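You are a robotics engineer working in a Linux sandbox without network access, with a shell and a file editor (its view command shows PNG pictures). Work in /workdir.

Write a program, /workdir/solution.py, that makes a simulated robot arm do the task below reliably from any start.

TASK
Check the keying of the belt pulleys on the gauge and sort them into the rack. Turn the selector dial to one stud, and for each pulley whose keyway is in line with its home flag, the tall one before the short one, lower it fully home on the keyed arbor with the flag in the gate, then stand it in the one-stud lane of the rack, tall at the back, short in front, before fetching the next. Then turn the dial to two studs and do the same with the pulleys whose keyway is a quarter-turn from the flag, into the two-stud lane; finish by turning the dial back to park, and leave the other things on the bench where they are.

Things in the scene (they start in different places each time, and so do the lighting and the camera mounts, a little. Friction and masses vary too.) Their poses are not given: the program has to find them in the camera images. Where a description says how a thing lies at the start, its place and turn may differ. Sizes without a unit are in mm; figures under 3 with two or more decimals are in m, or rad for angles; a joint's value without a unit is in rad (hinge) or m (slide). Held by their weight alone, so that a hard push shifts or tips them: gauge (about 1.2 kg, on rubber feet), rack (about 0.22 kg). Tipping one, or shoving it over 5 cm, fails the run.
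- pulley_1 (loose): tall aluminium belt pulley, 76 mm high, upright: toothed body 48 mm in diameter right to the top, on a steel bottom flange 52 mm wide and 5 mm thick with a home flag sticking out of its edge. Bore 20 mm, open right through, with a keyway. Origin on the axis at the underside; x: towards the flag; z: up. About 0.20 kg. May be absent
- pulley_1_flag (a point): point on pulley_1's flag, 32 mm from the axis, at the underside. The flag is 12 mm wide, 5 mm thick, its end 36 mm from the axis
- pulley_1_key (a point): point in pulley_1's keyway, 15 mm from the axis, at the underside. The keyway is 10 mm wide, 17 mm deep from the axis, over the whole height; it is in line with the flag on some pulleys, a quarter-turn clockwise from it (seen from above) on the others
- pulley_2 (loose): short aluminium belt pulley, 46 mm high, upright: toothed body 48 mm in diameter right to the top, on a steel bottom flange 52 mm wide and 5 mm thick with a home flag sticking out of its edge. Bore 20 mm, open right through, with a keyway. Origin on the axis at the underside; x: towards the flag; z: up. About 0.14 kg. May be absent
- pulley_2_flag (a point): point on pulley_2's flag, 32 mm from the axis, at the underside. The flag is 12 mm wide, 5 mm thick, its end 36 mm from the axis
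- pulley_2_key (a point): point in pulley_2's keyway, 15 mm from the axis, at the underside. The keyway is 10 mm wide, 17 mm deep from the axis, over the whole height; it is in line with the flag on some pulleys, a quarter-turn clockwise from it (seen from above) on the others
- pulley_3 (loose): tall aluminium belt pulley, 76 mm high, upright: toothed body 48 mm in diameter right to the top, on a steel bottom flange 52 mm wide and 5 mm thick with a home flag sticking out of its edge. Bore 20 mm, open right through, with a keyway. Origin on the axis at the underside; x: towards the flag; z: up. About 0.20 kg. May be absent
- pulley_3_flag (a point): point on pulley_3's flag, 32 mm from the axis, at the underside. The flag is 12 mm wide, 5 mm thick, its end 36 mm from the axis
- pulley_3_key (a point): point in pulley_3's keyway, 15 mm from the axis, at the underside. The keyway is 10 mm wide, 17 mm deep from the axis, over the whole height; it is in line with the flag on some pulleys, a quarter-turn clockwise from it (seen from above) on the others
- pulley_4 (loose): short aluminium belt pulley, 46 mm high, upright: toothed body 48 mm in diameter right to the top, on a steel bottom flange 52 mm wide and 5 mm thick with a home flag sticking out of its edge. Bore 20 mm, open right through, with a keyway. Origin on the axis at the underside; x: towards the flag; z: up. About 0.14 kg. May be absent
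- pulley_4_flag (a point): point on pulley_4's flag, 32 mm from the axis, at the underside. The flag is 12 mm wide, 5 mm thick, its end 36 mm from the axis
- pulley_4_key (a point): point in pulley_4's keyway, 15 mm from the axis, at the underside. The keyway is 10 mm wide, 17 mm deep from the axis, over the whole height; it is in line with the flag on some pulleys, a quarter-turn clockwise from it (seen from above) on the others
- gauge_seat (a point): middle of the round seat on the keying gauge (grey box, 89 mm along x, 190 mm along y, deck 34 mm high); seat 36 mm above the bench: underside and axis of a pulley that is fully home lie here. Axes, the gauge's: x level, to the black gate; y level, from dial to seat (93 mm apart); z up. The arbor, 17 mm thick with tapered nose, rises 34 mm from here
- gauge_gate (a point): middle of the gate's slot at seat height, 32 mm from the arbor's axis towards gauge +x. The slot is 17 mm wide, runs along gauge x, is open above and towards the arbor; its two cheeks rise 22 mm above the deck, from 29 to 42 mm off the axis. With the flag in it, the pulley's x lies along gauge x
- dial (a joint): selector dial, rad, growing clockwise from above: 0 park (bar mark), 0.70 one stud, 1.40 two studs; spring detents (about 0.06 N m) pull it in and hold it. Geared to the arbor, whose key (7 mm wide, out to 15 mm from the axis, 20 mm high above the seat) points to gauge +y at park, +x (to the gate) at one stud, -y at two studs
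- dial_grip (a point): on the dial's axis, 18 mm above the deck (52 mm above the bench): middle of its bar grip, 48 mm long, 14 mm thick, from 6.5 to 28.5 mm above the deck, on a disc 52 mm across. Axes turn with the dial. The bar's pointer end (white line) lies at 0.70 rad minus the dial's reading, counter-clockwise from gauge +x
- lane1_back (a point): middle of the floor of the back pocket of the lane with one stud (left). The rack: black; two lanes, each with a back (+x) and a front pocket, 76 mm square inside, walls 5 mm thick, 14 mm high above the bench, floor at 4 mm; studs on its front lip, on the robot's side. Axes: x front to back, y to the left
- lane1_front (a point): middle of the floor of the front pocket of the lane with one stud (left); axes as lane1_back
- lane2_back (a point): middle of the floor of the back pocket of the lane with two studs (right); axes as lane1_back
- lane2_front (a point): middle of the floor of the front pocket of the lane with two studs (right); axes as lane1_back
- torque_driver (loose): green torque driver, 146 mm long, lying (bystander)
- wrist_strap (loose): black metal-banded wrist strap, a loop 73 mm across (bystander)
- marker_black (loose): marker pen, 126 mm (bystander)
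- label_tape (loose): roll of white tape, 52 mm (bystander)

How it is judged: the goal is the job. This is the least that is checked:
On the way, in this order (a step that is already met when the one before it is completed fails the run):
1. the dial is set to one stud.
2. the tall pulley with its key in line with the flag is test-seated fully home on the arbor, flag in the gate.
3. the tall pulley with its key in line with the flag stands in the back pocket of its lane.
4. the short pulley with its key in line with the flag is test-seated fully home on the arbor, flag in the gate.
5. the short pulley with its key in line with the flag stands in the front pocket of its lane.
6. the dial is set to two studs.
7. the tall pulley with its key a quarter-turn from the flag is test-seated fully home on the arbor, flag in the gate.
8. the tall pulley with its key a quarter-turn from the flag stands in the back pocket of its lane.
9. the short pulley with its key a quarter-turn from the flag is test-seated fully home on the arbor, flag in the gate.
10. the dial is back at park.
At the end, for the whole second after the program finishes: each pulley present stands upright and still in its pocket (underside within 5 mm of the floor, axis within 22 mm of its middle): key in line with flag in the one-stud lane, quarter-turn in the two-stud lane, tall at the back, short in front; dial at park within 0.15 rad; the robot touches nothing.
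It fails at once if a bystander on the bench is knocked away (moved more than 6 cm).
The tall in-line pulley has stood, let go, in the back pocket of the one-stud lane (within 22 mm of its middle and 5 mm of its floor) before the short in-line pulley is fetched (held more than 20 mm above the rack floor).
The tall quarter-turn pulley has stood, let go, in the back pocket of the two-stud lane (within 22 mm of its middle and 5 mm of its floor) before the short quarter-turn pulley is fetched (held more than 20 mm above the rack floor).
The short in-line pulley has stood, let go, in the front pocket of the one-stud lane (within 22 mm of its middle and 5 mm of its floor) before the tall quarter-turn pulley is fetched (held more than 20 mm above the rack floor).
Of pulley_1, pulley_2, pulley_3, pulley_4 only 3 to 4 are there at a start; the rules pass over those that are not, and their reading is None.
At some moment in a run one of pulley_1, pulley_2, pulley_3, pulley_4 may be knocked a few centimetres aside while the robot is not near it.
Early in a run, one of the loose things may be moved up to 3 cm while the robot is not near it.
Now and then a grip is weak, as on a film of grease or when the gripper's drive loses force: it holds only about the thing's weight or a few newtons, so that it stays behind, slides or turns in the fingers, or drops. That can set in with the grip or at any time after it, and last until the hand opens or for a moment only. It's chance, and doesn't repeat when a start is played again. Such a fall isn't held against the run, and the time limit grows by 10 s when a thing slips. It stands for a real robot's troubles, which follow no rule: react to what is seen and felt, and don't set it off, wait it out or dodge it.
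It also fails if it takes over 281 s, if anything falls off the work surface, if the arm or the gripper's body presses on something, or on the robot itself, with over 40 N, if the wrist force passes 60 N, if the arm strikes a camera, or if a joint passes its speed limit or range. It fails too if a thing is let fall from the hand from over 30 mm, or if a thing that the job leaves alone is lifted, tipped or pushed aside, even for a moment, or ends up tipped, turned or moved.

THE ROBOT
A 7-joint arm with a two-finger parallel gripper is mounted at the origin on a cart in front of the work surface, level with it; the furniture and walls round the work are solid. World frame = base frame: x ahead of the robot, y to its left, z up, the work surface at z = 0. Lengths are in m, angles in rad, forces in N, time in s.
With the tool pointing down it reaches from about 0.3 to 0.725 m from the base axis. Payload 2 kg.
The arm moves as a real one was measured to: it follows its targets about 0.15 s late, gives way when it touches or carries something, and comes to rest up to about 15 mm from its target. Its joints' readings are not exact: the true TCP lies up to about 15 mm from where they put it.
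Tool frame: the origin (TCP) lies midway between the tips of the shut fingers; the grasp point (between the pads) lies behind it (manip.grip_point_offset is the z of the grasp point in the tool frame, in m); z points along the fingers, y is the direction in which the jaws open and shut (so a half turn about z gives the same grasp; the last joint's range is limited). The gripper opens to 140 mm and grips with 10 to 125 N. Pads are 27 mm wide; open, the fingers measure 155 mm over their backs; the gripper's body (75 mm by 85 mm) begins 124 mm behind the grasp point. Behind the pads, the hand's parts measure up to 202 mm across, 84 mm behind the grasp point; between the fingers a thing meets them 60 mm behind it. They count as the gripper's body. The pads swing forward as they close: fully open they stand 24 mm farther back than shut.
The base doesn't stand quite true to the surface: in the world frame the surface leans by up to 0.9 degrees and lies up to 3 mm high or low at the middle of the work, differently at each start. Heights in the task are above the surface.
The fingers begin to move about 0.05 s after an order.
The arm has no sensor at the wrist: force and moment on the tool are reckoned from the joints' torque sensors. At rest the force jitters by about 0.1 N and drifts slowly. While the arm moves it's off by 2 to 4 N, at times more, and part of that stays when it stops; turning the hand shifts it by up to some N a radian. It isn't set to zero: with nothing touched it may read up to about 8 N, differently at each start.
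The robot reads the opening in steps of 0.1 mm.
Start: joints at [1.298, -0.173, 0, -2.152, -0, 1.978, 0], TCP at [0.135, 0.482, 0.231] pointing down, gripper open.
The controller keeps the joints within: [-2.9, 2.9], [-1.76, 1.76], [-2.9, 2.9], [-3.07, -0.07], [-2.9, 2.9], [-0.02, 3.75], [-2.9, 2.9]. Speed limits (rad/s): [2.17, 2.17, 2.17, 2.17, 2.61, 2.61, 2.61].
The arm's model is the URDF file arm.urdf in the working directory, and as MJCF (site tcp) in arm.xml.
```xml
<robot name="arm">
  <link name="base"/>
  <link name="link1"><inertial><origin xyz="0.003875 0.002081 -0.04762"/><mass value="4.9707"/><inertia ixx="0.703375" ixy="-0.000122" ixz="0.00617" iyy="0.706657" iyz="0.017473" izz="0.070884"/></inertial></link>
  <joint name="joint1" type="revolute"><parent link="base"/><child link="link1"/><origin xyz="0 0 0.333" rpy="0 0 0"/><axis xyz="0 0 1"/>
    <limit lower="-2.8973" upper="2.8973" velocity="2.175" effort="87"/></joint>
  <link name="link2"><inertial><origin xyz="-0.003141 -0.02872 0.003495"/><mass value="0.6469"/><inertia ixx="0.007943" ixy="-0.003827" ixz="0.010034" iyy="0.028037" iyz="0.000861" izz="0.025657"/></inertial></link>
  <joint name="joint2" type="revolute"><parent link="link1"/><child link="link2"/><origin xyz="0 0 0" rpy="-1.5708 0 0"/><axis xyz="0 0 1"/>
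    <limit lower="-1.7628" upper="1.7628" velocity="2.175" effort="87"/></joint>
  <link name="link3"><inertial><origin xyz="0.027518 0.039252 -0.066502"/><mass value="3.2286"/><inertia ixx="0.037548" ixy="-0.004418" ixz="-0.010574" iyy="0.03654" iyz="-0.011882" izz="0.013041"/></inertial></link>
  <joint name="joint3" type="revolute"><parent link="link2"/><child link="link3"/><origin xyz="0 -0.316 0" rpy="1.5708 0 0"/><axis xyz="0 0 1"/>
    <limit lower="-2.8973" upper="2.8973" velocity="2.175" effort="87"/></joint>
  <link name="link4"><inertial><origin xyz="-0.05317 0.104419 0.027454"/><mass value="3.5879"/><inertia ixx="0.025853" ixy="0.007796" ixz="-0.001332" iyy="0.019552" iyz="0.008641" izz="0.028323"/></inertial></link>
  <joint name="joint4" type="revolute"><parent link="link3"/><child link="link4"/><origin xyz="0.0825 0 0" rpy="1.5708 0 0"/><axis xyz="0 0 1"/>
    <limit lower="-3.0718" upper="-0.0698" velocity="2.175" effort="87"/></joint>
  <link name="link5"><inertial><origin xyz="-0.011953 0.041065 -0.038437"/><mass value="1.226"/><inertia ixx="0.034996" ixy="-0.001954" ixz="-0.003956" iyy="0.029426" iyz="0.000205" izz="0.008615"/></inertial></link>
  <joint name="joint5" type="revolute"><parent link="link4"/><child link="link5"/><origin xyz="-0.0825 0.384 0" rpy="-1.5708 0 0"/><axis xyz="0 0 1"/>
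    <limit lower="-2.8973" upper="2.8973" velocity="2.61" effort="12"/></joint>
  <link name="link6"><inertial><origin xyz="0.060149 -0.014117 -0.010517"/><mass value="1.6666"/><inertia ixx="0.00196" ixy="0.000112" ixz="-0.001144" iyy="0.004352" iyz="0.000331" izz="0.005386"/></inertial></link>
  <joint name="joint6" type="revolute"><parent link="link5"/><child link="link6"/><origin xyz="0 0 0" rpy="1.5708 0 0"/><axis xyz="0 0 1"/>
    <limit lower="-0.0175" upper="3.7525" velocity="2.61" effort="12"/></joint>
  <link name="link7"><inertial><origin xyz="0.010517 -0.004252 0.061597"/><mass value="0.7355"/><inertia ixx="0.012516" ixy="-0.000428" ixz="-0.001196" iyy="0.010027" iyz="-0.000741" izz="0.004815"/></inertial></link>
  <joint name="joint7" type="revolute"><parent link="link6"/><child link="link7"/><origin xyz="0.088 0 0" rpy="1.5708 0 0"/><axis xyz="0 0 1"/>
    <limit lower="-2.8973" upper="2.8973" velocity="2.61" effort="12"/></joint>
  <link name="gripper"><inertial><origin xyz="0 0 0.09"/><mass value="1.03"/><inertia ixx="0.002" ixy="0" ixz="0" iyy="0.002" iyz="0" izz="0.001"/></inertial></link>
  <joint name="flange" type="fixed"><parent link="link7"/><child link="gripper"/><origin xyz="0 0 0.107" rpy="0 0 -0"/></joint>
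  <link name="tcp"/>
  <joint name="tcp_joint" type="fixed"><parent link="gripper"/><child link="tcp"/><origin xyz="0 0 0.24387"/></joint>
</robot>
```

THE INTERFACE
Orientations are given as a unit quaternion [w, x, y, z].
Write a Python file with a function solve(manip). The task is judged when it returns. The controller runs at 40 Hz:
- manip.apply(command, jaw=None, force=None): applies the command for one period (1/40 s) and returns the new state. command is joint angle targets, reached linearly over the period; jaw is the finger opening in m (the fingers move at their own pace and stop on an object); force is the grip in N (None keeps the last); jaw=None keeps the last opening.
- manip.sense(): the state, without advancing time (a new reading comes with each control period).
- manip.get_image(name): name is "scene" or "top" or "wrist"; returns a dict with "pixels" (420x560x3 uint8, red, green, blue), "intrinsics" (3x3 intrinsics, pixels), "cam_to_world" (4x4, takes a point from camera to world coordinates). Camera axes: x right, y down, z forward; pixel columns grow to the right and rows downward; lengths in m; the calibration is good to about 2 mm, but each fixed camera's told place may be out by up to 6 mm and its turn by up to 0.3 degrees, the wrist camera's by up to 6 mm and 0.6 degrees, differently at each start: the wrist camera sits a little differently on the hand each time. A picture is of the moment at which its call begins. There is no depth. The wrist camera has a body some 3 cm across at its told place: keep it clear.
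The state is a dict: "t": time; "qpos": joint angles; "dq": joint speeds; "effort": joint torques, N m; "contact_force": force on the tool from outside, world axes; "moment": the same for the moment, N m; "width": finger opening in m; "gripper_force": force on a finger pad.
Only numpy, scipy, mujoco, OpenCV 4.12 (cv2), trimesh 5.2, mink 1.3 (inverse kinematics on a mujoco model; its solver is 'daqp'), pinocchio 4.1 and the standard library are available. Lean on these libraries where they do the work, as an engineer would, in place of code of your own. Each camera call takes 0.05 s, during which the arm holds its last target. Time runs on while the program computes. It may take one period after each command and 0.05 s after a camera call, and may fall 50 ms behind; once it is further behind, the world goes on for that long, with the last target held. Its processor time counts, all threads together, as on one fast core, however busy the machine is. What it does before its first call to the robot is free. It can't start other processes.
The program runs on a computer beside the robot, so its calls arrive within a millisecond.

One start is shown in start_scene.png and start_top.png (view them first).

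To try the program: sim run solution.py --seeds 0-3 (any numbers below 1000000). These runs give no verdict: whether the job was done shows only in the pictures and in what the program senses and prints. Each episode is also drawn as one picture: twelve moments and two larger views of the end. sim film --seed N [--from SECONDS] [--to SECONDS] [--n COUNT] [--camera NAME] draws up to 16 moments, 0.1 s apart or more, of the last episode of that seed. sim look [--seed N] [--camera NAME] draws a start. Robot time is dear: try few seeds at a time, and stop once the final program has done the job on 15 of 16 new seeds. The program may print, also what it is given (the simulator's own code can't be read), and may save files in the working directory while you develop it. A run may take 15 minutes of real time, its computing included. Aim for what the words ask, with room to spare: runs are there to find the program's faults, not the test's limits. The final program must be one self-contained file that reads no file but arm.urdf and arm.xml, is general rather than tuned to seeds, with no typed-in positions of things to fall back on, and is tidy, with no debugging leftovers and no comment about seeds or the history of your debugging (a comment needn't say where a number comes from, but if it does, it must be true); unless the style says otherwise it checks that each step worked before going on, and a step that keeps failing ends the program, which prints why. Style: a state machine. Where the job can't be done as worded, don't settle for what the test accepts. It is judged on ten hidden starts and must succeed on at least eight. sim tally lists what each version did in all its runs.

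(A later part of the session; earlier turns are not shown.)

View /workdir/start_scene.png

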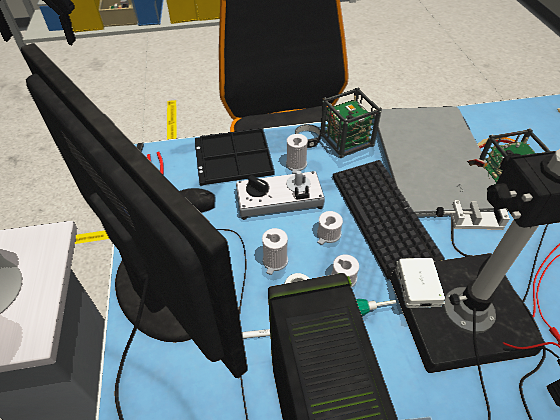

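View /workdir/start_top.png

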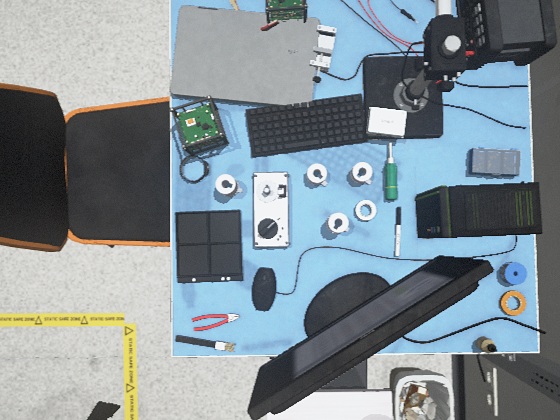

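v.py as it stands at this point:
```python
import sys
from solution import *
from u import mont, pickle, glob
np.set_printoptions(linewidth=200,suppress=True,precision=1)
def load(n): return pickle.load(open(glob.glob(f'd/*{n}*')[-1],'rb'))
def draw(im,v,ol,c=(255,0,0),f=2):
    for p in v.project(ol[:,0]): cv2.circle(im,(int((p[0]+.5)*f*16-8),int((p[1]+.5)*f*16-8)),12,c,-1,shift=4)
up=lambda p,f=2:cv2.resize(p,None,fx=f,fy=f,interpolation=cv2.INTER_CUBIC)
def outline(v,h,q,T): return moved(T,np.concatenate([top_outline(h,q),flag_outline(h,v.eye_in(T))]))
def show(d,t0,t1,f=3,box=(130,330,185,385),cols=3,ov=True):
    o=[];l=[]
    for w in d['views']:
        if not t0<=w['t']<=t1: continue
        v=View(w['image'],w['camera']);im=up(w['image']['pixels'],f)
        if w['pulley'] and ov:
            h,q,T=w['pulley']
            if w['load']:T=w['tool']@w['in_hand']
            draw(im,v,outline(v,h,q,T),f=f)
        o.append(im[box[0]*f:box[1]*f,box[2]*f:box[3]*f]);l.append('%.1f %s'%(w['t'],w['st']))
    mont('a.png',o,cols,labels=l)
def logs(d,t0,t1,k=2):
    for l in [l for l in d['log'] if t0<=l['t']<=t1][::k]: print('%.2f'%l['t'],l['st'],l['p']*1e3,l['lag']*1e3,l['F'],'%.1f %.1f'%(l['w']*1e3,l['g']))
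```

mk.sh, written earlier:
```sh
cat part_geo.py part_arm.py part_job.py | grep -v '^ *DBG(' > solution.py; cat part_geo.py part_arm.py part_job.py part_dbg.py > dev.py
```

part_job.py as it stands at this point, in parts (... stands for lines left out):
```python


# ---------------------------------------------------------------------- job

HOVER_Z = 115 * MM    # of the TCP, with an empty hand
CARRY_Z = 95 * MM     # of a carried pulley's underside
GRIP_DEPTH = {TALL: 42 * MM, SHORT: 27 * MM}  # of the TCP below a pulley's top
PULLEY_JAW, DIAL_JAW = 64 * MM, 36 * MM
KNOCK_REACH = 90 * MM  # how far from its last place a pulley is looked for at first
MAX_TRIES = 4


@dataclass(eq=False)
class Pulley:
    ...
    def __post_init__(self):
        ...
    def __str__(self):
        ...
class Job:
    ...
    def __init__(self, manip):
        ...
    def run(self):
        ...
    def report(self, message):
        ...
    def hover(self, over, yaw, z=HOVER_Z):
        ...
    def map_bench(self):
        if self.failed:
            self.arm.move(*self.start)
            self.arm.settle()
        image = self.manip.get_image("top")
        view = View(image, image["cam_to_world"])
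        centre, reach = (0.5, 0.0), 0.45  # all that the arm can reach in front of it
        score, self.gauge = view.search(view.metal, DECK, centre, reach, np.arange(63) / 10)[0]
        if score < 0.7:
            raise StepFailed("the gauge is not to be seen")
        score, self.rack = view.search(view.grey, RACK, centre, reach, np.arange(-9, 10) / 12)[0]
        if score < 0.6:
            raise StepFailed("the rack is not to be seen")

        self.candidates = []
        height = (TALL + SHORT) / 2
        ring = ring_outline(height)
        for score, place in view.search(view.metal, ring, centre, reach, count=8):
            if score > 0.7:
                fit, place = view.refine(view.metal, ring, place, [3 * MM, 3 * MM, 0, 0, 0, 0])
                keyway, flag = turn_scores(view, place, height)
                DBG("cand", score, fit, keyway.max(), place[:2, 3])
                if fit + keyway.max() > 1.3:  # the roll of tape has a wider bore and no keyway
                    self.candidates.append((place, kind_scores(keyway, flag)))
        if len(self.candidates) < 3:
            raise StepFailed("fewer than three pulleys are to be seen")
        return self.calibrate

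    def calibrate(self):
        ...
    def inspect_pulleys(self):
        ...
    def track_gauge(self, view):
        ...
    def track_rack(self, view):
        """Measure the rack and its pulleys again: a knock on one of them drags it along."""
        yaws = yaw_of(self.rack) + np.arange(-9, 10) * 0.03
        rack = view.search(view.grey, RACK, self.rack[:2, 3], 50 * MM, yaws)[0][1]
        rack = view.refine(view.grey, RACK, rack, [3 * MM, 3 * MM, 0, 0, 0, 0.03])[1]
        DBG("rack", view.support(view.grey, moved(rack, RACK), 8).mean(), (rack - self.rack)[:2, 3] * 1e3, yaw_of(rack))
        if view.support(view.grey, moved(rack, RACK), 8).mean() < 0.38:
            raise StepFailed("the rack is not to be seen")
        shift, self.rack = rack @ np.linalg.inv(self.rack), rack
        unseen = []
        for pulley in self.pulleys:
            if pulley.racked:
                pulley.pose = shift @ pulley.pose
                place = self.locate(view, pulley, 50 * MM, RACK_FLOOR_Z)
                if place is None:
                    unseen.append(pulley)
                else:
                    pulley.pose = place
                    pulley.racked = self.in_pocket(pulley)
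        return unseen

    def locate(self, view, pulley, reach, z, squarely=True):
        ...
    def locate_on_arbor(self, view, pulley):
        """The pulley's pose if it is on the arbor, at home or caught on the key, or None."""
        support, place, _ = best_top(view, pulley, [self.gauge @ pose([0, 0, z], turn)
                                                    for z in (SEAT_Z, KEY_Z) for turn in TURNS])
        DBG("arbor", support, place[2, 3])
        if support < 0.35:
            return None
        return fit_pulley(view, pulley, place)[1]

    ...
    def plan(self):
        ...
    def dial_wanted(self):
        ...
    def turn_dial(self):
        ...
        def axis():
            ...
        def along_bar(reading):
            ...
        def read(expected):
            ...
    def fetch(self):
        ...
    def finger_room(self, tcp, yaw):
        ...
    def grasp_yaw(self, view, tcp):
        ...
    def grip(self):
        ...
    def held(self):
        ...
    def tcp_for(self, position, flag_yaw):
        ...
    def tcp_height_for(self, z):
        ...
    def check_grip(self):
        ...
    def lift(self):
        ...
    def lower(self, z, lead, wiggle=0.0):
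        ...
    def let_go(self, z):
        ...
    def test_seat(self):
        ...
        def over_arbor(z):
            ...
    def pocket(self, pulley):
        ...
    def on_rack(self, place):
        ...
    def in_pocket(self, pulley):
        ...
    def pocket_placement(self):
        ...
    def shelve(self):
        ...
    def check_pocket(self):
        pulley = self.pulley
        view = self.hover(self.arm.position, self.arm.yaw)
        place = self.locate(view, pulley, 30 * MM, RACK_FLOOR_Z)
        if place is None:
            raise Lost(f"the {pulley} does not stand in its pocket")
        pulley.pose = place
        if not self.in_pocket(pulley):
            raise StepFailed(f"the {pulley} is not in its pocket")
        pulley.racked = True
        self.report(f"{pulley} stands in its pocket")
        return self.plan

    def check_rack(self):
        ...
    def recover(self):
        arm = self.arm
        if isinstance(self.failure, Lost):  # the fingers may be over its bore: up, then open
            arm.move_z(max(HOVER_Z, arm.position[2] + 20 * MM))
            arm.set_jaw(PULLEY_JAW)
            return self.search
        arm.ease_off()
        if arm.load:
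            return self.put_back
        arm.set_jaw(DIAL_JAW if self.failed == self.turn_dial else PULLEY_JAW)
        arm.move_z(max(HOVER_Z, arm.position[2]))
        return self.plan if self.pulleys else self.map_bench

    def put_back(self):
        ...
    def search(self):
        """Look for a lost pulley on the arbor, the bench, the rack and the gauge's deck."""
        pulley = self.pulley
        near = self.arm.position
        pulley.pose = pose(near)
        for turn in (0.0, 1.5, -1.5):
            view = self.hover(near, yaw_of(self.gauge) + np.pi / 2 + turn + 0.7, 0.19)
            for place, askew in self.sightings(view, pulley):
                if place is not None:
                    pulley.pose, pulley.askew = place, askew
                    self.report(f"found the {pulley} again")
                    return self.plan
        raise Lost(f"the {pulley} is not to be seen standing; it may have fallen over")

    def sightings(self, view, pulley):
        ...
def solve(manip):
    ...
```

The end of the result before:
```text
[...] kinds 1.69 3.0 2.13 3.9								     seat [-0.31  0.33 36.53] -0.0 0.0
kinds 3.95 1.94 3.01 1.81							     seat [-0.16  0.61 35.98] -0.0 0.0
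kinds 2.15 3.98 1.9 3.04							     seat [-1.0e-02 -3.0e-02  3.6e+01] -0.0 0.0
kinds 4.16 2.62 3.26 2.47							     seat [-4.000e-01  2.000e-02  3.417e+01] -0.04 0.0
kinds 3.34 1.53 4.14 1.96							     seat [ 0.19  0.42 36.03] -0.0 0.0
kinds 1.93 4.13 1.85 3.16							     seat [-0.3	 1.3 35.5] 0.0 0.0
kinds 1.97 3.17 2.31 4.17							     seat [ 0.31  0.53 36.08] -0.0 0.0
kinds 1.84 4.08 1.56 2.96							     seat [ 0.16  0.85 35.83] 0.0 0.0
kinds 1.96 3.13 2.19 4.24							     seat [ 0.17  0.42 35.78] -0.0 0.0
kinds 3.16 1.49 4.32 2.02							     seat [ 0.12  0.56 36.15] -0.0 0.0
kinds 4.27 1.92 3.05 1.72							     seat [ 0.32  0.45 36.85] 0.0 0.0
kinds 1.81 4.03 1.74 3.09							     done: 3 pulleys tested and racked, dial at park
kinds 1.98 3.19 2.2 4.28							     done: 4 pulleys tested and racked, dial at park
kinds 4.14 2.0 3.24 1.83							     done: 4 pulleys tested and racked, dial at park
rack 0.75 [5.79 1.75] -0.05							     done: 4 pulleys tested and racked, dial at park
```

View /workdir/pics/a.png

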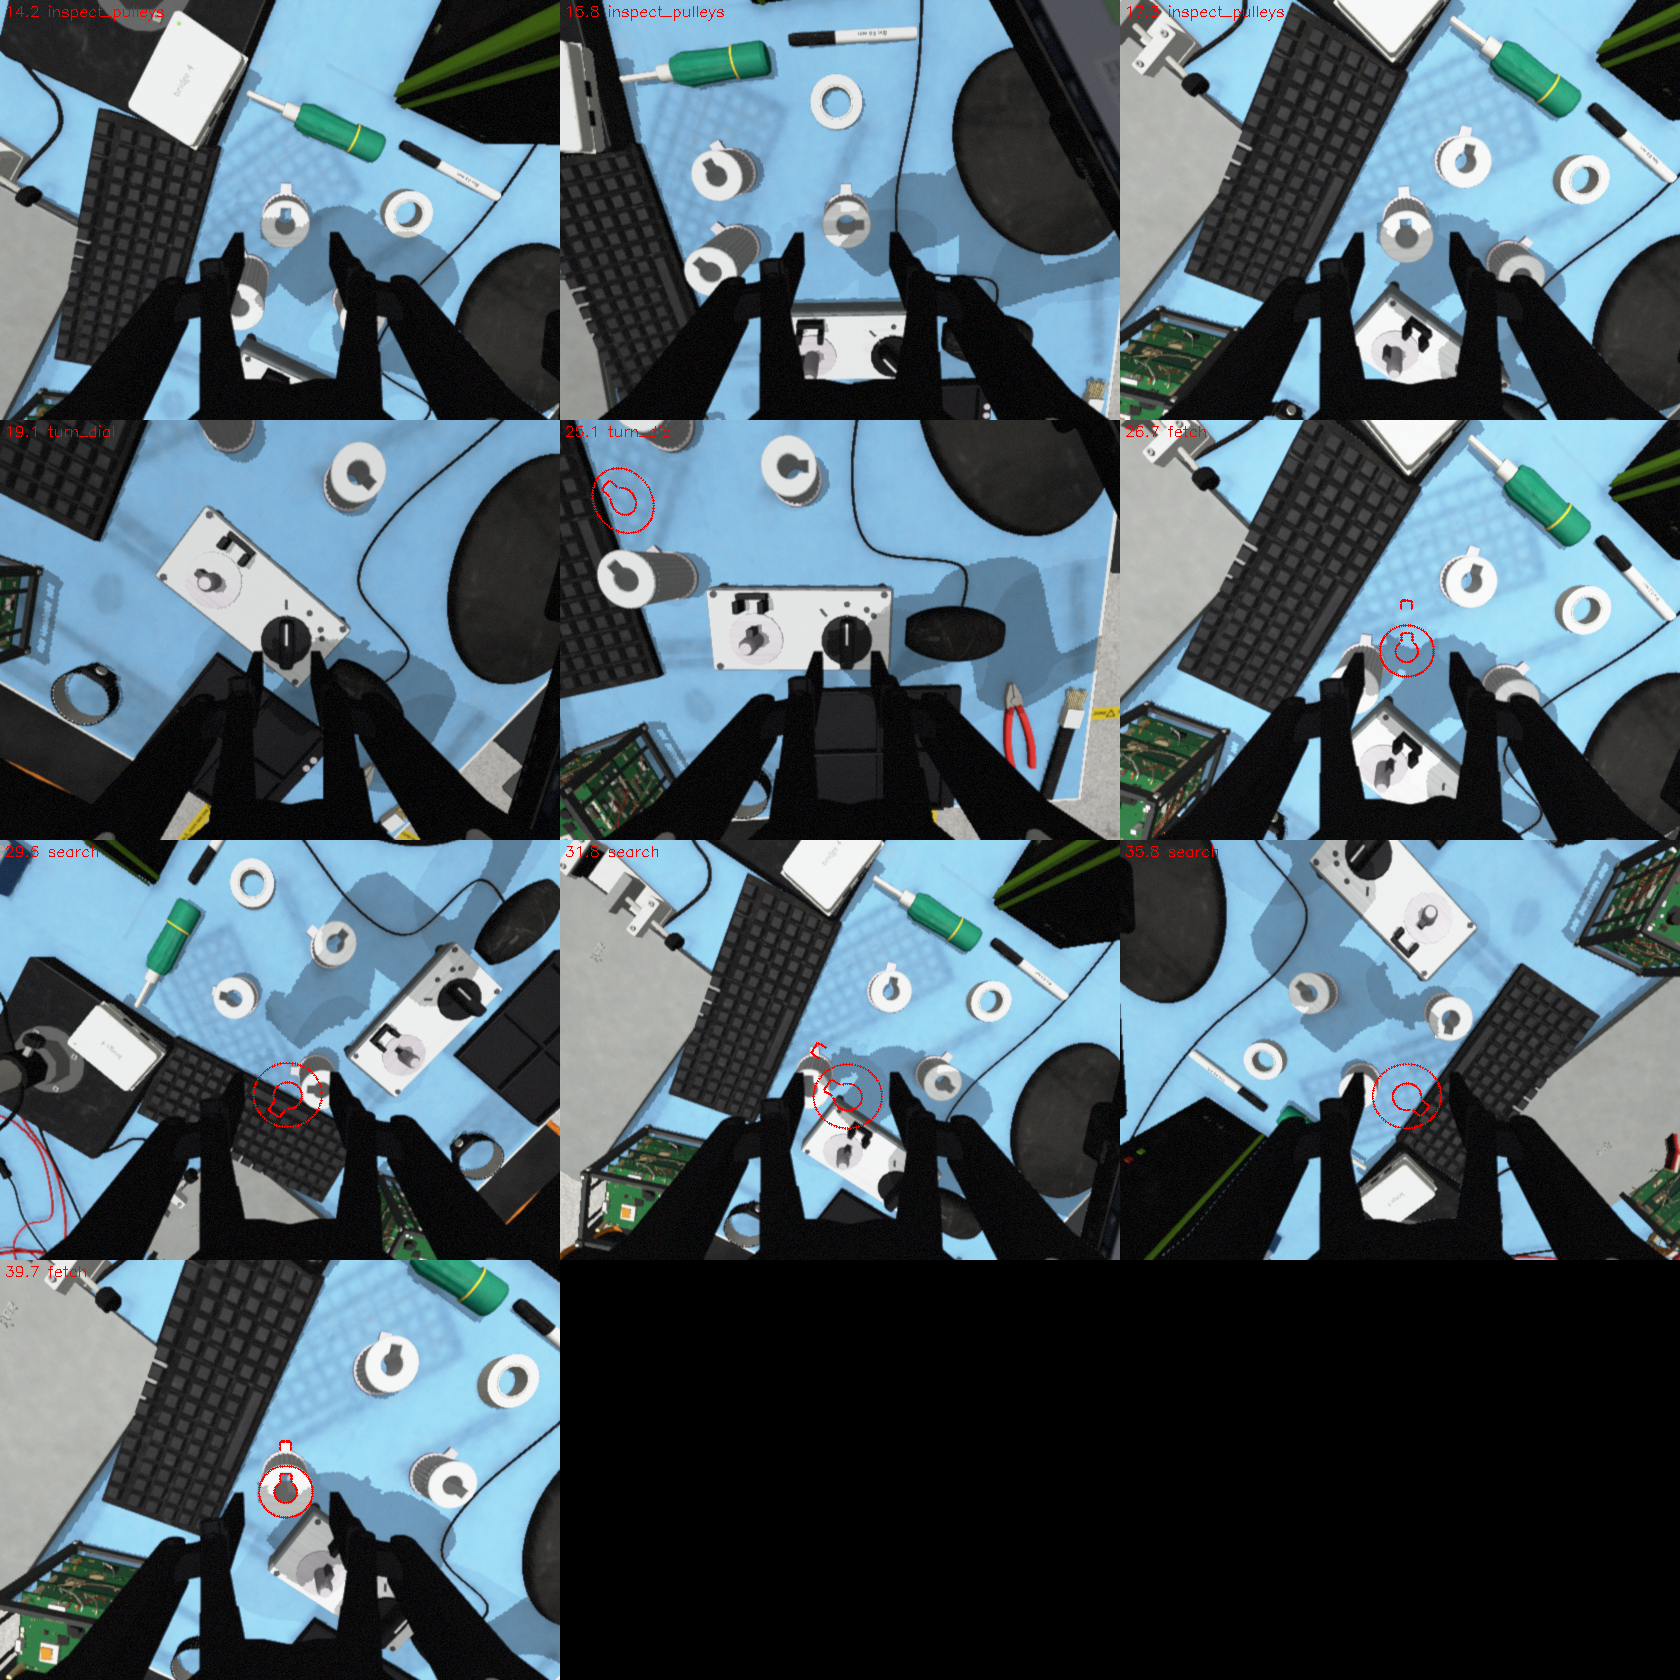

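```bash
cd /workdir; cat > t7.py <<'E'
from v import *
for f in sorted(glob.glob('d/r_*')):
    d=pickle.load(open(f,'rb'));r=[];dl=[]
    V=d['views']
    for i,w in enumerate(V):
        v=View(w['image'],w['camera'])
        if w['st']=='turn_dial': dl.append(read_dial(v,track_gauge(v,w['gauge'])))
        if w['st']=='shelve' and V[i-1]['st']=='lift':
            T=V[i+1]['rack'];ol=moved(T,RACK);px=v.project(ol[:,0]);row=v.project(w['tool'][:3,3])[1]
            vis=(px[:,1]<row-10)&(px[:,1]>0)
            s=v.support(v.grey,ol,8)
            m=v.search(v.grey,RACK,T[:2,3],.05,yaw_of(T)+np.arange(-9,10)*.03,count=2)
            r.append('%.2f/%.2f(%.2f) s%.2f,%.2f'%(s.mean(),s[vis].mean(),vis.mean(),m[0][0],m[1][0]))
    print(f,np.array(dl)*100,r)
    L=d['log'];print('   maxlag',{k:round(max(np.linalg.norm(l['lag']) for l in L if l['st']==k)*1e3,1) for k in ('calibrate','inspect_pulleys','turn_dial','fetch','lift')})
E
python t7.py
```

```text
d/r_50877.pk [  1.   70.   69.  138.  138.5   1.5] ['0.74/0.86(0.77) s0.78,0.35', '0.64/0.88(0.73) s0.68,0.40', '0.60/0.76(0.76) s0.64,0.30', '0.43/0.77(0.53) s0.46,0.29']
   maxlag {'calibrate': np.float64(2.7), 'inspect_pulleys': np.float64(2.7), 'turn_dial': np.float64(3.2), 'fetch': np.float64(3.2), 'lift': np.float64(2.4)}
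d/r_51254.pk [  1.5  68.5  68.5 137.  136.5   1. ] ['0.75/0.86(0.74) s0.79,0.38', '0.68/0.83(0.75) s0.71,0.43', '0.64/0.79(0.76) s0.68,0.36', '0.42/0.75(0.53) s0.45,0.30']
   maxlag {'calibrate': np.float64(2.8), 'inspect_pulleys': np.float64(2.8), 'turn_dial': np.float64(2.5), 'fetch': np.float64(2.5), 'lift': np.float64(2.2)}
d/r_51435.pk [  1.5  69.5  69.  137.5 139.    1. ] ['0.74/0.85(0.75) s0.77,0.35', '0.67/0.83(0.74) s0.69,0.38', '0.64/0.83(0.77) s0.69,0.35', '0.46/0.76(0.54) s0.51,0.34']
   maxlag {'calibrate': np.float64(2.7), 'inspect_pulleys': np.float64(1.8), 'turn_dial': np.float64(2.7), 'fetch': np.float64(2.5), 'lift': np.float64(3.6)}
d/r_53113.pk [  2.   68.   69.  137.5 136.5   2. ] ['0.73/0.86(0.73) s0.76,0.39', '0.69/0.87(0.74) s0.72,0.42', '0.45/0.80(0.54) s0.53,0.32']
   maxlag {'calibrate': np.float64(2.8), 'inspect_pulleys': np.float64(1.6), 'turn_dial': np.float64(2.4), 'fetch': np.float64(2.5), 'lift': np.float64(2.2)}
d/r_53235.pk [  2.5  70.   70.  138.5 138.5   3. ] ['0.72/0.82(0.89) s0.75,0.36', '0.72/0.85(0.74) s0.76,0.39', '0.71/0.83(0.77) s0.75,0.31', '0.47/0.74(0.54) s0.55,0.33']
   maxlag {'calibrate': np.float64(2.7), 'inspect_pulleys': np.float64(2.2), 'turn_dial': np.float64(2.7), 'fetch': np.float64(2.8), 'lift': np.float64(3.5)}
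d/r_54602.pk [  1.5  69.5  69.  137.5 137.5   3. ] ['0.75/0.87(0.76) s0.78,0.35', '0.65/0.85(0.74) s0.70,0.35', '0.66/0.81(0.76) s0.69,0.31', '0.58/0.77(0.73) s0.62,0.25']
   maxlag {'calibrate': np.float64(2.8), 'inspect_pulleys': np.float64(2.2), 'turn_dial': np.float64(2.3), 'fetch': np.float64(2.2), 'lift': np.float64(4.6)}
d/r_54880.pk [  2.  69.  69. 136. 137.   2.] ['0.76/0.82(0.82) s0.80,0.33', '0.68/0.84(0.74) s0.71,0.29', '0.65/0.81(0.77) s0.68,0.40', '0.49/0.80(0.54) s0.52,0.33']
   maxlag {'calibrate': np.float64(2.8), 'inspect_pulleys': np.float64(2.2), 'turn_dial': np.float64(2.4), 'fetch': np.float64(2.1), 'lift': np.float64(3.6)}
```

```bash
cd /workdir; python - <<'E'
def rep(s,a,b):
    assert a in s,a
    return s.replace(a,b)
def between(s,a,b,new):
    i=s.index(a);j=s.index(b,i);return s[:i]+new+s[j:]
s=open('part_job.py').read()
s=between(s,'        DBG("rack"','            raise StepFailed("the rack is not','''        outline = moved(rack, RACK)
        clear_of_hand = view.project(outline[:, 0])[:, 1] < view.project(self.arm.position)[1] - 10
        DBG("rack", view.support(view.grey, outline, 8)[clear_of_hand].mean(), (rack - self.rack)[:2, 3] * 1e3, yaw_of(rack))
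        if view.support(view.grey, outline, 8)[clear_of_hand].mean() < 0.55:
''')
s=rep(s,"if support < 0.35:","if support < 0.42:")
s=between(s,"        pulley = self.pulley\n        near = self.arm.position","            for place, askew in",'''        pulley = self.pulley
        near = pulley.pose[:3, 3]
        bearing = np.arctan2(near[1], near[0])
        self.arm.jaw = OPEN_JAW
        for turn, ahead in ((np.pi / 2, 0.05), (0.0, 0.0), (-np.pi / 2, 0.05)):
            view = self.hover(near + ahead * heading(bearing + turn), bearing + turn, 0.18)
''')
s=rep(s,"PULLEY_JAW, DIAL_JAW = 64 * MM, 36 * MM","OPEN_JAW, PULLEY_JAW, DIAL_JAW = 140 * MM, 64 * MM, 36 * MM")
s=rep(s,'''            arm.move_z(max(HOVER_Z, arm.position[2] + 20 * MM))
            arm.set_jaw(PULLEY_JAW)
''','''            if self.failed != self.search:
                self.pulley.pose = pose(np.r_[arm.position[:2], 0])
            arm.move_z(max(HOVER_Z, arm.position[2] + 20 * MM))
''')
open('part_job.py','w').write(s)
E
sh mk.sh
cat > part_inj.py <<'E'

# ---- development only: let the pulley go at chosen moments, to exercise the recovery
import sys as _sys
_PLANS = {
 0: [("lift", 0, 1.0), ("test_seat", 1, 1.75), ("shelve", 2, 1.9), ("shelve", 3, 1.2)],
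 1: [("test_seat", 0, 0.45), ("lift2", 1, 0.85), ("shelve", 2, 1.0), ("test_seat", 3, 0.8)],
 2: [("shelve", 0, 0.9), ("test_seat", 1, 0.5), ("test_seat", 2, 0.9), ("shelve", 3, 0.7)],
}
_run = Job.run
def _inj_run(self):
    cam = self.manip.get_image("top")["cam_to_world"][0, 3]
    key = {53235: 0, 54880: 1, 51435: 2}.get(int(cam * 1e5), 0)
    todo = list(_PLANS[key]); job = self; st = dict(name=None, t0=0, until=-1)
    real = self.manip
    class M:
        def __getattr__(s, n): return getattr(real, n)
        def apply(s, c, jaw=None, force=None):
            t = job.arm.state["t"]
            f = _sys._getframe(); name = None
            while f:
                if f.f_locals.get("self") is job and f.f_code.co_name not in ("run", "_inj_run"): name = f.f_code.co_name
                f = f.f_back
            if name == "lift" and job.pulley.tested: name = "lift2"
            if name != st["name"]: st.update(name=name, t0=t)
            for p in todo:
                if job.arm.load and name == p[0] and job.pulleys.index(job.pulley) == p[1] and t - st["t0"] > p[2]:
                    todo.remove(p); st["until"] = t + 0.15; print("   INJECT", p, round(t, 1), (job.held()[:3, 3] * 1e3).round(0)); break
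            return real.apply(c, jaw=0.051 if t < st["until"] else jaw, force=force)
    self.arm.manip = M()
    _run(self)
Job.run = _inj_run
E
cat dev.py part_inj.py > inj.py; time sim run inj.py --seeds 0-2 > o2.txt; grep -v '^              ' o2.txt
```

```text
seed 0: ran (175.17 s, 4.28 s of it while the program computed)
  peaks (forces smoothed over 0.04 s; joint_speed as a share of its limit): {'wrist_N': 8.35, 'joint_speed': 0.73}
  printed:
      27.2 s  dial set to 0.70 (reads 0.71)
       INJECT ('lift', 0, 1.0) 33.1 [692. -86.  87.]
      33.3 s  lift failed: the pulley slipped out of the hand
      34.7 s  found the tall in-line pulley again
      55.2 s  tall in-line pulley seated fully home
      63.6 s  tall in-line pulley stands in its pocket
      69.3 s  grip failed: the grip on the short in-line pulley is weak
       INJECT ('test_seat', 1, 1.75) 78.7 [651. 142.  78.]
      79.0 s  test_seat failed: the pulley slipped out of the hand
      80.5 s  found the short in-line pulley again
      89.9 s  short in-line pulley seated fully home
      99.0 s  short in-line pulley stands in its pocket
     106.8 s  dial set to 1.40 (reads 1.39)
     117.6 s  tall quarter-turn pulley seated fully home
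       INJECT ('shelve', 2, 1.9) 120.8 [538. 266.  95.]
     124.2 s  the tall quarter-turn pulley has slid -6 mm and turned -0.01 rad in the fingers
     126.6 s  tall quarter-turn pulley stands in its pocket
     137.5 s  short quarter-turn pulley seated fully home
       INJECT ('shelve', 3, 1.2) 140.1 [508. 228.  95.]
     140.4 s  shelve failed: the pulley slipped out of the hand
     146.7 s  search failed: the short quarter-turn pulley is not to be seen standing; it may have fallen over
     155.6 s  search failed: the short quarter-turn pulley is not to be seen standing; it may have fallen over
     164.6 s  search failed: the short quarter-turn pulley is not to be seen standing; it may have fallen over
     173.5 s  giving up, as search keeps failing: the short quarter-turn pulley is not to be seen standing; it may have fallen over
    saved d/r_53235.pk offsets [ -3.  12.   6.   0.  26.   2. -21.] tilt [ 1.6 -7.8]
seed 1: ran (70.11 s, 4.38 s of it while the program computed)
  peaks (forces smoothed over 0.04 s; joint_speed as a share of its limit): {'wrist_N': 4.2, 'joint_speed': 0.68}
  printed:
      27.7 s  dial set to 0.70 (reads 0.69)
       INJECT ('test_seat', 0, 0.45) 34.3 [703. -58.  95.]
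      34.6 s  test_seat failed: the pulley slipped out of the hand
      40.6 s  search failed: the tall in-line pulley is not to be seen standing; it may have fallen over
      49.8 s  search failed: the tall in-line pulley is not to be seen standing; it may have fallen over
      59.1 s  search failed: the tall in-line pulley is not to be seen standing; it may have fallen over
      68.5 s  giving up, as search keeps failing: the tall in-line pulley is not to be seen standing; it may have fallen over
    saved d/r_54880.pk offsets [ -4.  -5.  12. -10.  25.   4. -18.] tilt [3.5 1.8]
seed 2: ran (52.55 s, 1.57 s of it while the program computed)
  peaks (forces smoothed over 0.04 s; joint_speed as a share of its limit): {'wrist_N': 7.12, 'joint_speed': 0.6}
  printed:
      26.8 s  dial set to 0.70 (reads 0.71)
      37.1 s  tall in-line pulley seated fully home
       INJECT ('shelve', 0, 0.9) 39.3 [608. 246.  95.]
      39.6 s  shelve failed: the pulley slipped out of the hand
      41.2 s  found the tall in-line pulley again
      42.5 s  fetch failed: the tall in-line pulley is not where it was
      44.2 s  found the tall in-line pulley again
      45.4 s  fetch failed: the tall in-line pulley is not where it was
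      47.0 s  found the tall in-line pulley again
      48.3 s  fetch failed: the tall in-line pulley is not where it was
      49.9 s  found the tall in-line pulley again
      51.1 s  giving up, as fetch keeps failing: the tall in-line pulley is not where it was
    saved d/r_51435.pk offsets [ -3.  17.   8.  -2.  25.   3. -25.] tilt [ 5.5 -6. ]
seed 0 drawn, picture: /workdir/pics/film_18_0.png
seed 1 drawn, picture: /workdir/pics/film_18_1.png
seed 2 drawn, picture: /workdir/pics/film_18_2.png
3 run

real	5m21.485s
user	0m0.017s
sys	0m0.013s
```

```bash
cd /workdir; sed -n '/^seed 2: ran/,$p' o2.txt | sed -n '/INJECT/,/47.0/p'; sed -n '/33.1/,/55.2/p' o2.txt; python -c "
from v import *
o=[]
for n,t0,t1 in ((53235,140,147),(54880,34,41),(51435,39,45)):
  d=load(n);o+=[w['image']['pixels'] for w in d['views'] if t0<w['t']<t1][:3]
mont('a.png',o,3)"
```

View /workdir/pics/a.png

```text
       INJECT ('shelve', 0, 0.9) 39.3 [608. 246.  95.]
      39.6 s  shelve failed: the pulley slipped out of the hand
              locate tall in-line pulley 0.57 1.24 1.24 42.06
      41.2 s  found the tall in-line pulley again
      42.5 s  fetch failed: the tall in-line pulley is not where it was
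              locate tall in-line pulley 0.59 1.57 1.57 2.66
      44.2 s  found the tall in-line pulley again
      45.4 s  fetch failed: the tall in-line pulley is not where it was
              locate tall in-line pulley 0.57 1.6 1.6 0.1
      47.0 s  found the tall in-line pulley again
       INJECT ('lift', 0, 1.0) 33.1 [692. -86.  87.]
      33.3 s  lift failed: the pulley slipped out of the hand
              arbor 0.05 0.06
              locate tall in-line pulley 0.85 1.59 1.59 11.02
      34.7 s  found the tall in-line pulley again
              locate tall in-line pulley 0.85 1.6 1.6 1.8
              at [699.66 -96.2    7.  ] -1.83
              grasp [1.21 1.34 1.45 1.47 1.45 1.35 1.2 ]
              gripfit 0.67 [-0.65 -1.1   0.  ] -0.02 [-0.98 -0.53 34.14]
              grip 0.77 0.18 0.0 40.52 46.64
              locate tall in-line pulley 0.9 1.53 1.53 3.59
              at [692.89 -83.84   0.  ] -1.78
              grasp [1.18 1.31 1.44 1.45 1.44 1.32 1.21]
              gripfit 0.81 [-0.57 -0.25  0.  ] 0.0 [ 0.04 -0.51 33.76]
              grip 0.77 -0.55 -0.01 40.87 46.9
              grip 0.78 -0.82 -0.01 40.87 46.9
              gauge [-0.02 -0.07  0.02] 6
              grip 0.63 -0.93 -0.02 41.51 46.9
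              lower 0.26
              seat [ 0.15  0.5  36.03] -0.0 0.0
      55.2 s  tall in-line pulley seated fully home
              grasp [1.2  1.34 1.45 1.47 1.44 1.33 1.21]
              gripfit 0.82 [-0.31 -0.31  0.  ] 0.0 [-0.26 -0.58 34.06]
              grip 0.74 -0.91 -0.05 40.83 46.9
              grip 0.76 -0.95 -0.04 40.82 46.9
              gauge [-0.26 -0.24 -0.02] 6
              grip 0.75 -0.94 -0.04 41.43 46.9
              lower 0.05
              seat [ 0.4   0.42 36.14] -0.0 0.0
     117.6 s  tall quarter-turn pulley seated fully home
              grip 0.77 -1.12 -0.05 40.72 46.9
              grip 0.72 -1.25 -0.04 40.71 46.9
              rack 0.77 [ 1.41 -0.58] 0.06
              locate tall in-line pulley 0.83 1.63 1.63 1.65
              locate short in-line pulley 0.86 1.65 1.65 1.57
              room 13.44
       INJECT ('shelve', 2, 1.9) 120.8 [538. 266.  95.]
              grip 0.72 -6.28 -0.01 111.12 44.54
     124.2 s  the tall quarter-turn pulley has slid -6 mm and turned -0.01 rad in the fingers
              lower -1.21
              locate tall quarter-turn pulley 0.85 1.54 1.54 0.26
              locate tall quarter-turn pulley 0.42 0.64 0.68 32.15
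     126.6 s  tall quarter-turn pulley stands in its pocket
              locate short quarter-turn pulley 0.86 1.57 1.57 0.18
              locate short quarter-turn pulley 0.47 0.64 0.64 33.95
              at [646.3  260.54   0.  ] -2.26
              grasp [1.3  1.41 1.48 1.5  1.48 1.42 1.31]
              gripfit 0.84 [-0.09  0.2   0.  ] -0.0 [ 0.1  -0.52 18.97]
              grip 0.78 -0.82 -0.04 39.89 46.24
              grip 0.73 -0.55 -0.02 39.97 46.24
              gauge [-0.04  0.06  0.03] 6
              grip 0.79 -0.62 -0.03 40.77 46.37
              lower -0.04
              seat [ 0.49  0.38 36.02] 0.0 0.0
     137.5 s  short quarter-turn pulley seated fully home
              grip 0.72 -0.77 -0.03 39.96 46.24
       INJECT ('shelve', 3, 1.2) 140.1 [508. 228.  95.]
     140.4 s  shelve failed: the pulley slipped out of the hand
              arbor 0.19 0.04
              arbor 0.07 0.04
              arbor 0.11 0.06
     146.7 s  search failed: the short quarter-turn pulley is not to be seen standing; it may have fallen over
              arbor 0.12 0.04
              arbor 0.1 0.06
              arbor 0.13 0.06
     155.6 s  search failed: the short quarter-turn pulley is not to be seen standing; it may have fallen over
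              arbor 0.15 0.04
              arbor 0.12 0.06
              arbor 0.16 0.06
     164.6 s  search failed: the short quarter-turn pulley is not to be seen standing; it may have fallen over
              arbor 0.09 0.04
              arbor 0.07 0.06
              arbor 0.12 0.06
     173.5 s  giving up, as search keeps failing: the short quarter-turn pulley is not to be seen standing; it may have fallen over
    saved d/r_53235.pk offsets [ -3.  12.   6.   0.  26.   2. -21.] tilt [ 1.6 -7.8]
seed 1: ran (70.11 s, 4.38 s of it while the program computed)
  peaks (forces smoothed over 0.04 s; joint_speed as a share of its limit): {'wrist_N': 4.2, 'joint_speed': 0.68}
  printed:
              cand 0.94 0.53 0.54 [ 0.59 -0.09]
              cand 0.93 0.91 0.83 [ 0.7  -0.07]
              cand 0.92 0.94 0.84 [0.7  0.03]
              cand 0.91 0.89 0.83 [ 0.58 -0.01]
              cand 0.91 0.92 0.87 [0.64 0.3 ]
              dots 7
              dots 6
              dots 7
              dots 6
              dots 6
              kinds 3.92 2.19 3.05 2.1
              kinds 3.02 1.87 4.13 2.25
              kinds 1.89 2.91 2.2 4.01
              kinds 2.0 4.13 1.86 2.92
              gauge [-0.08 -0.04  0.14] 7
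              gauge [-0.01 -0.15 -0.07] 6
      27.7 s  dial set to 0.70 (reads 0.69)
              locate tall in-line pulley 0.88 1.7 1.7 0.04
              at [705.45 -73.3    0.  ] -1.36
              grasp [1.19 1.31 1.4  1.46 1.43 1.31]
              gripfit 0.81 [-0.19 -0.2   0.  ] 0.0 [-0.21 -0.22 33.81]
              grip 0.91 -0.33 0.0 41.07 46.9
       INJECT ('test_seat', 0, 0.45) 34.3 [703. -58.  95.]
      34.6 s  test_seat failed: the pulley slipped out of the hand
              arbor 0.29 0.04
              locate tall in-line pulley 0.45 0.72 0.72 26.85
              arbor 0.19 0.06
              arbor 0.09 0.06
      40.6 s  search failed: the tall in-line pulley is not to be seen standing; it may have fallen over
              arbor 0.26 0.04
              locate tall in-line pulley 0.49 0.73 0.74 26.99
              arbor 0.17 0.06
              arbor 0.11 0.06
      49.8 s  search failed: the tall in-line pulley is not to be seen standing; it may have fallen over
              arbor 0.29 0.04
              locate tall in-line pulley 0.49 0.73 0.74 27.25
              arbor 0.2 0.06
              arbor 0.11 0.06
      59.1 s  search failed: the tall in-line pulley is not to be seen standing; it may have fallen over
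              arbor 0.26 0.04
              locate tall in-line pulley 0.47 0.78 0.78 26.99
              arbor 0.19 0.06
              arbor 0.09 0.06
      68.5 s  giving up, as search keeps failing: the tall in-line pulley is not to be seen standing; it may have fallen over
    saved d/r_54880.pk offsets [ -4.  -5.  12. -10.  25.   4. -18.] tilt [3.5 1.8]
seed 2: ran (52.55 s, 1.57 s of it while the program computed)
  peaks (forces smoothed over 0.04 s; joint_speed as a share of its limit): {'wrist_N': 7.12, 'joint_speed': 0.6}
  printed:
              cand 0.93 0.86 0.85 [0.59 0.  ]
              cand 0.93 0.93 0.82 [0.67 0.24]
              cand 0.93 0.52 0.56 [ 0.6  -0.09]
              cand 0.93 0.92 0.78 [ 0.71 -0.06]
              cand 0.92 0.88 0.79 [0.68 0.03]
              dots 6
              dots 5
              dots 6
              dots 5
              dots 5
              kinds 3.18 1.68 4.1 1.84
              kinds 4.21 1.84 3.16 1.5
              kinds 1.58 4.16 1.46 3.26
              kinds 1.92 3.06 2.17 4.14
              gauge [ 0.09 -0.29  0.05] 6
              gauge [ 0.14  0.35 -0.05] 4
      26.8 s  dial set to 0.70 (reads 0.71)
              locate tall in-line pulley 0.95 1.69 1.69 0.04
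              at [584.97   2.55   0.  ] -2.16
              grasp [1.21 1.35 1.45 1.49 1.46 1.35 1.21]
              gripfit 0.9 [-0.23  0.04  0.  ] 0.0 [ 0.15 -0.06 33.82]
              grip 0.92 -0.27 0.01 40.63 46.77
              grip 0.96 0.18 0.01 40.62 46.77
              gauge [-0.27  0.28  0.04] 5
              grip 0.96 0.26 0.01 41.48 46.77
              lower 0.83
              seat [ 0.05  0.88 36.8 ] 0.0 0.0
      37.1 s  tall in-line pulley seated fully home
              grip 0.96 0.15 0.01 40.71 46.77
       INJECT ('shelve', 0, 0.9) 39.3 [608. 246.  95.]
      39.6 s  shelve failed: the pulley slipped out of the hand
              locate tall in-line pulley 0.57 1.24 1.24 42.06
      41.2 s  found the tall in-line pulley again
      42.5 s  fetch failed: the tall in-line pulley is not where it was
              locate tall in-line pulley 0.59 1.57 1.57 2.66
      44.2 s  found the tall in-line pulley again
      45.4 s  fetch failed: the tall in-line pulley is not where it was
              locate tall in-line pulley 0.57 1.6 1.6 0.1
      47.0 s  found the tall in-line pulley again
      48.3 s  fetch failed: the tall in-line pulley is not where it was
              locate tall in-line pulley 0.59 1.62 1.62 0.15
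      49.9 s  found the tall in-line pulley again
      51.1 s  giving up, as fetch keeps failing: the tall in-line pulley is not where it was
    saved d/r_51435.pk offsets [ -3.  17.   8.  -2.  25.   3. -25.] tilt [ 5.5 -6. ]
seed 0 drawn, picture: /workdir/pics/film_18_0.png
seed 1 drawn, picture: /workdir/pics/film_18_1.png
seed 2 drawn, picture: /workdir/pics/film_18_2.png
3 run
```

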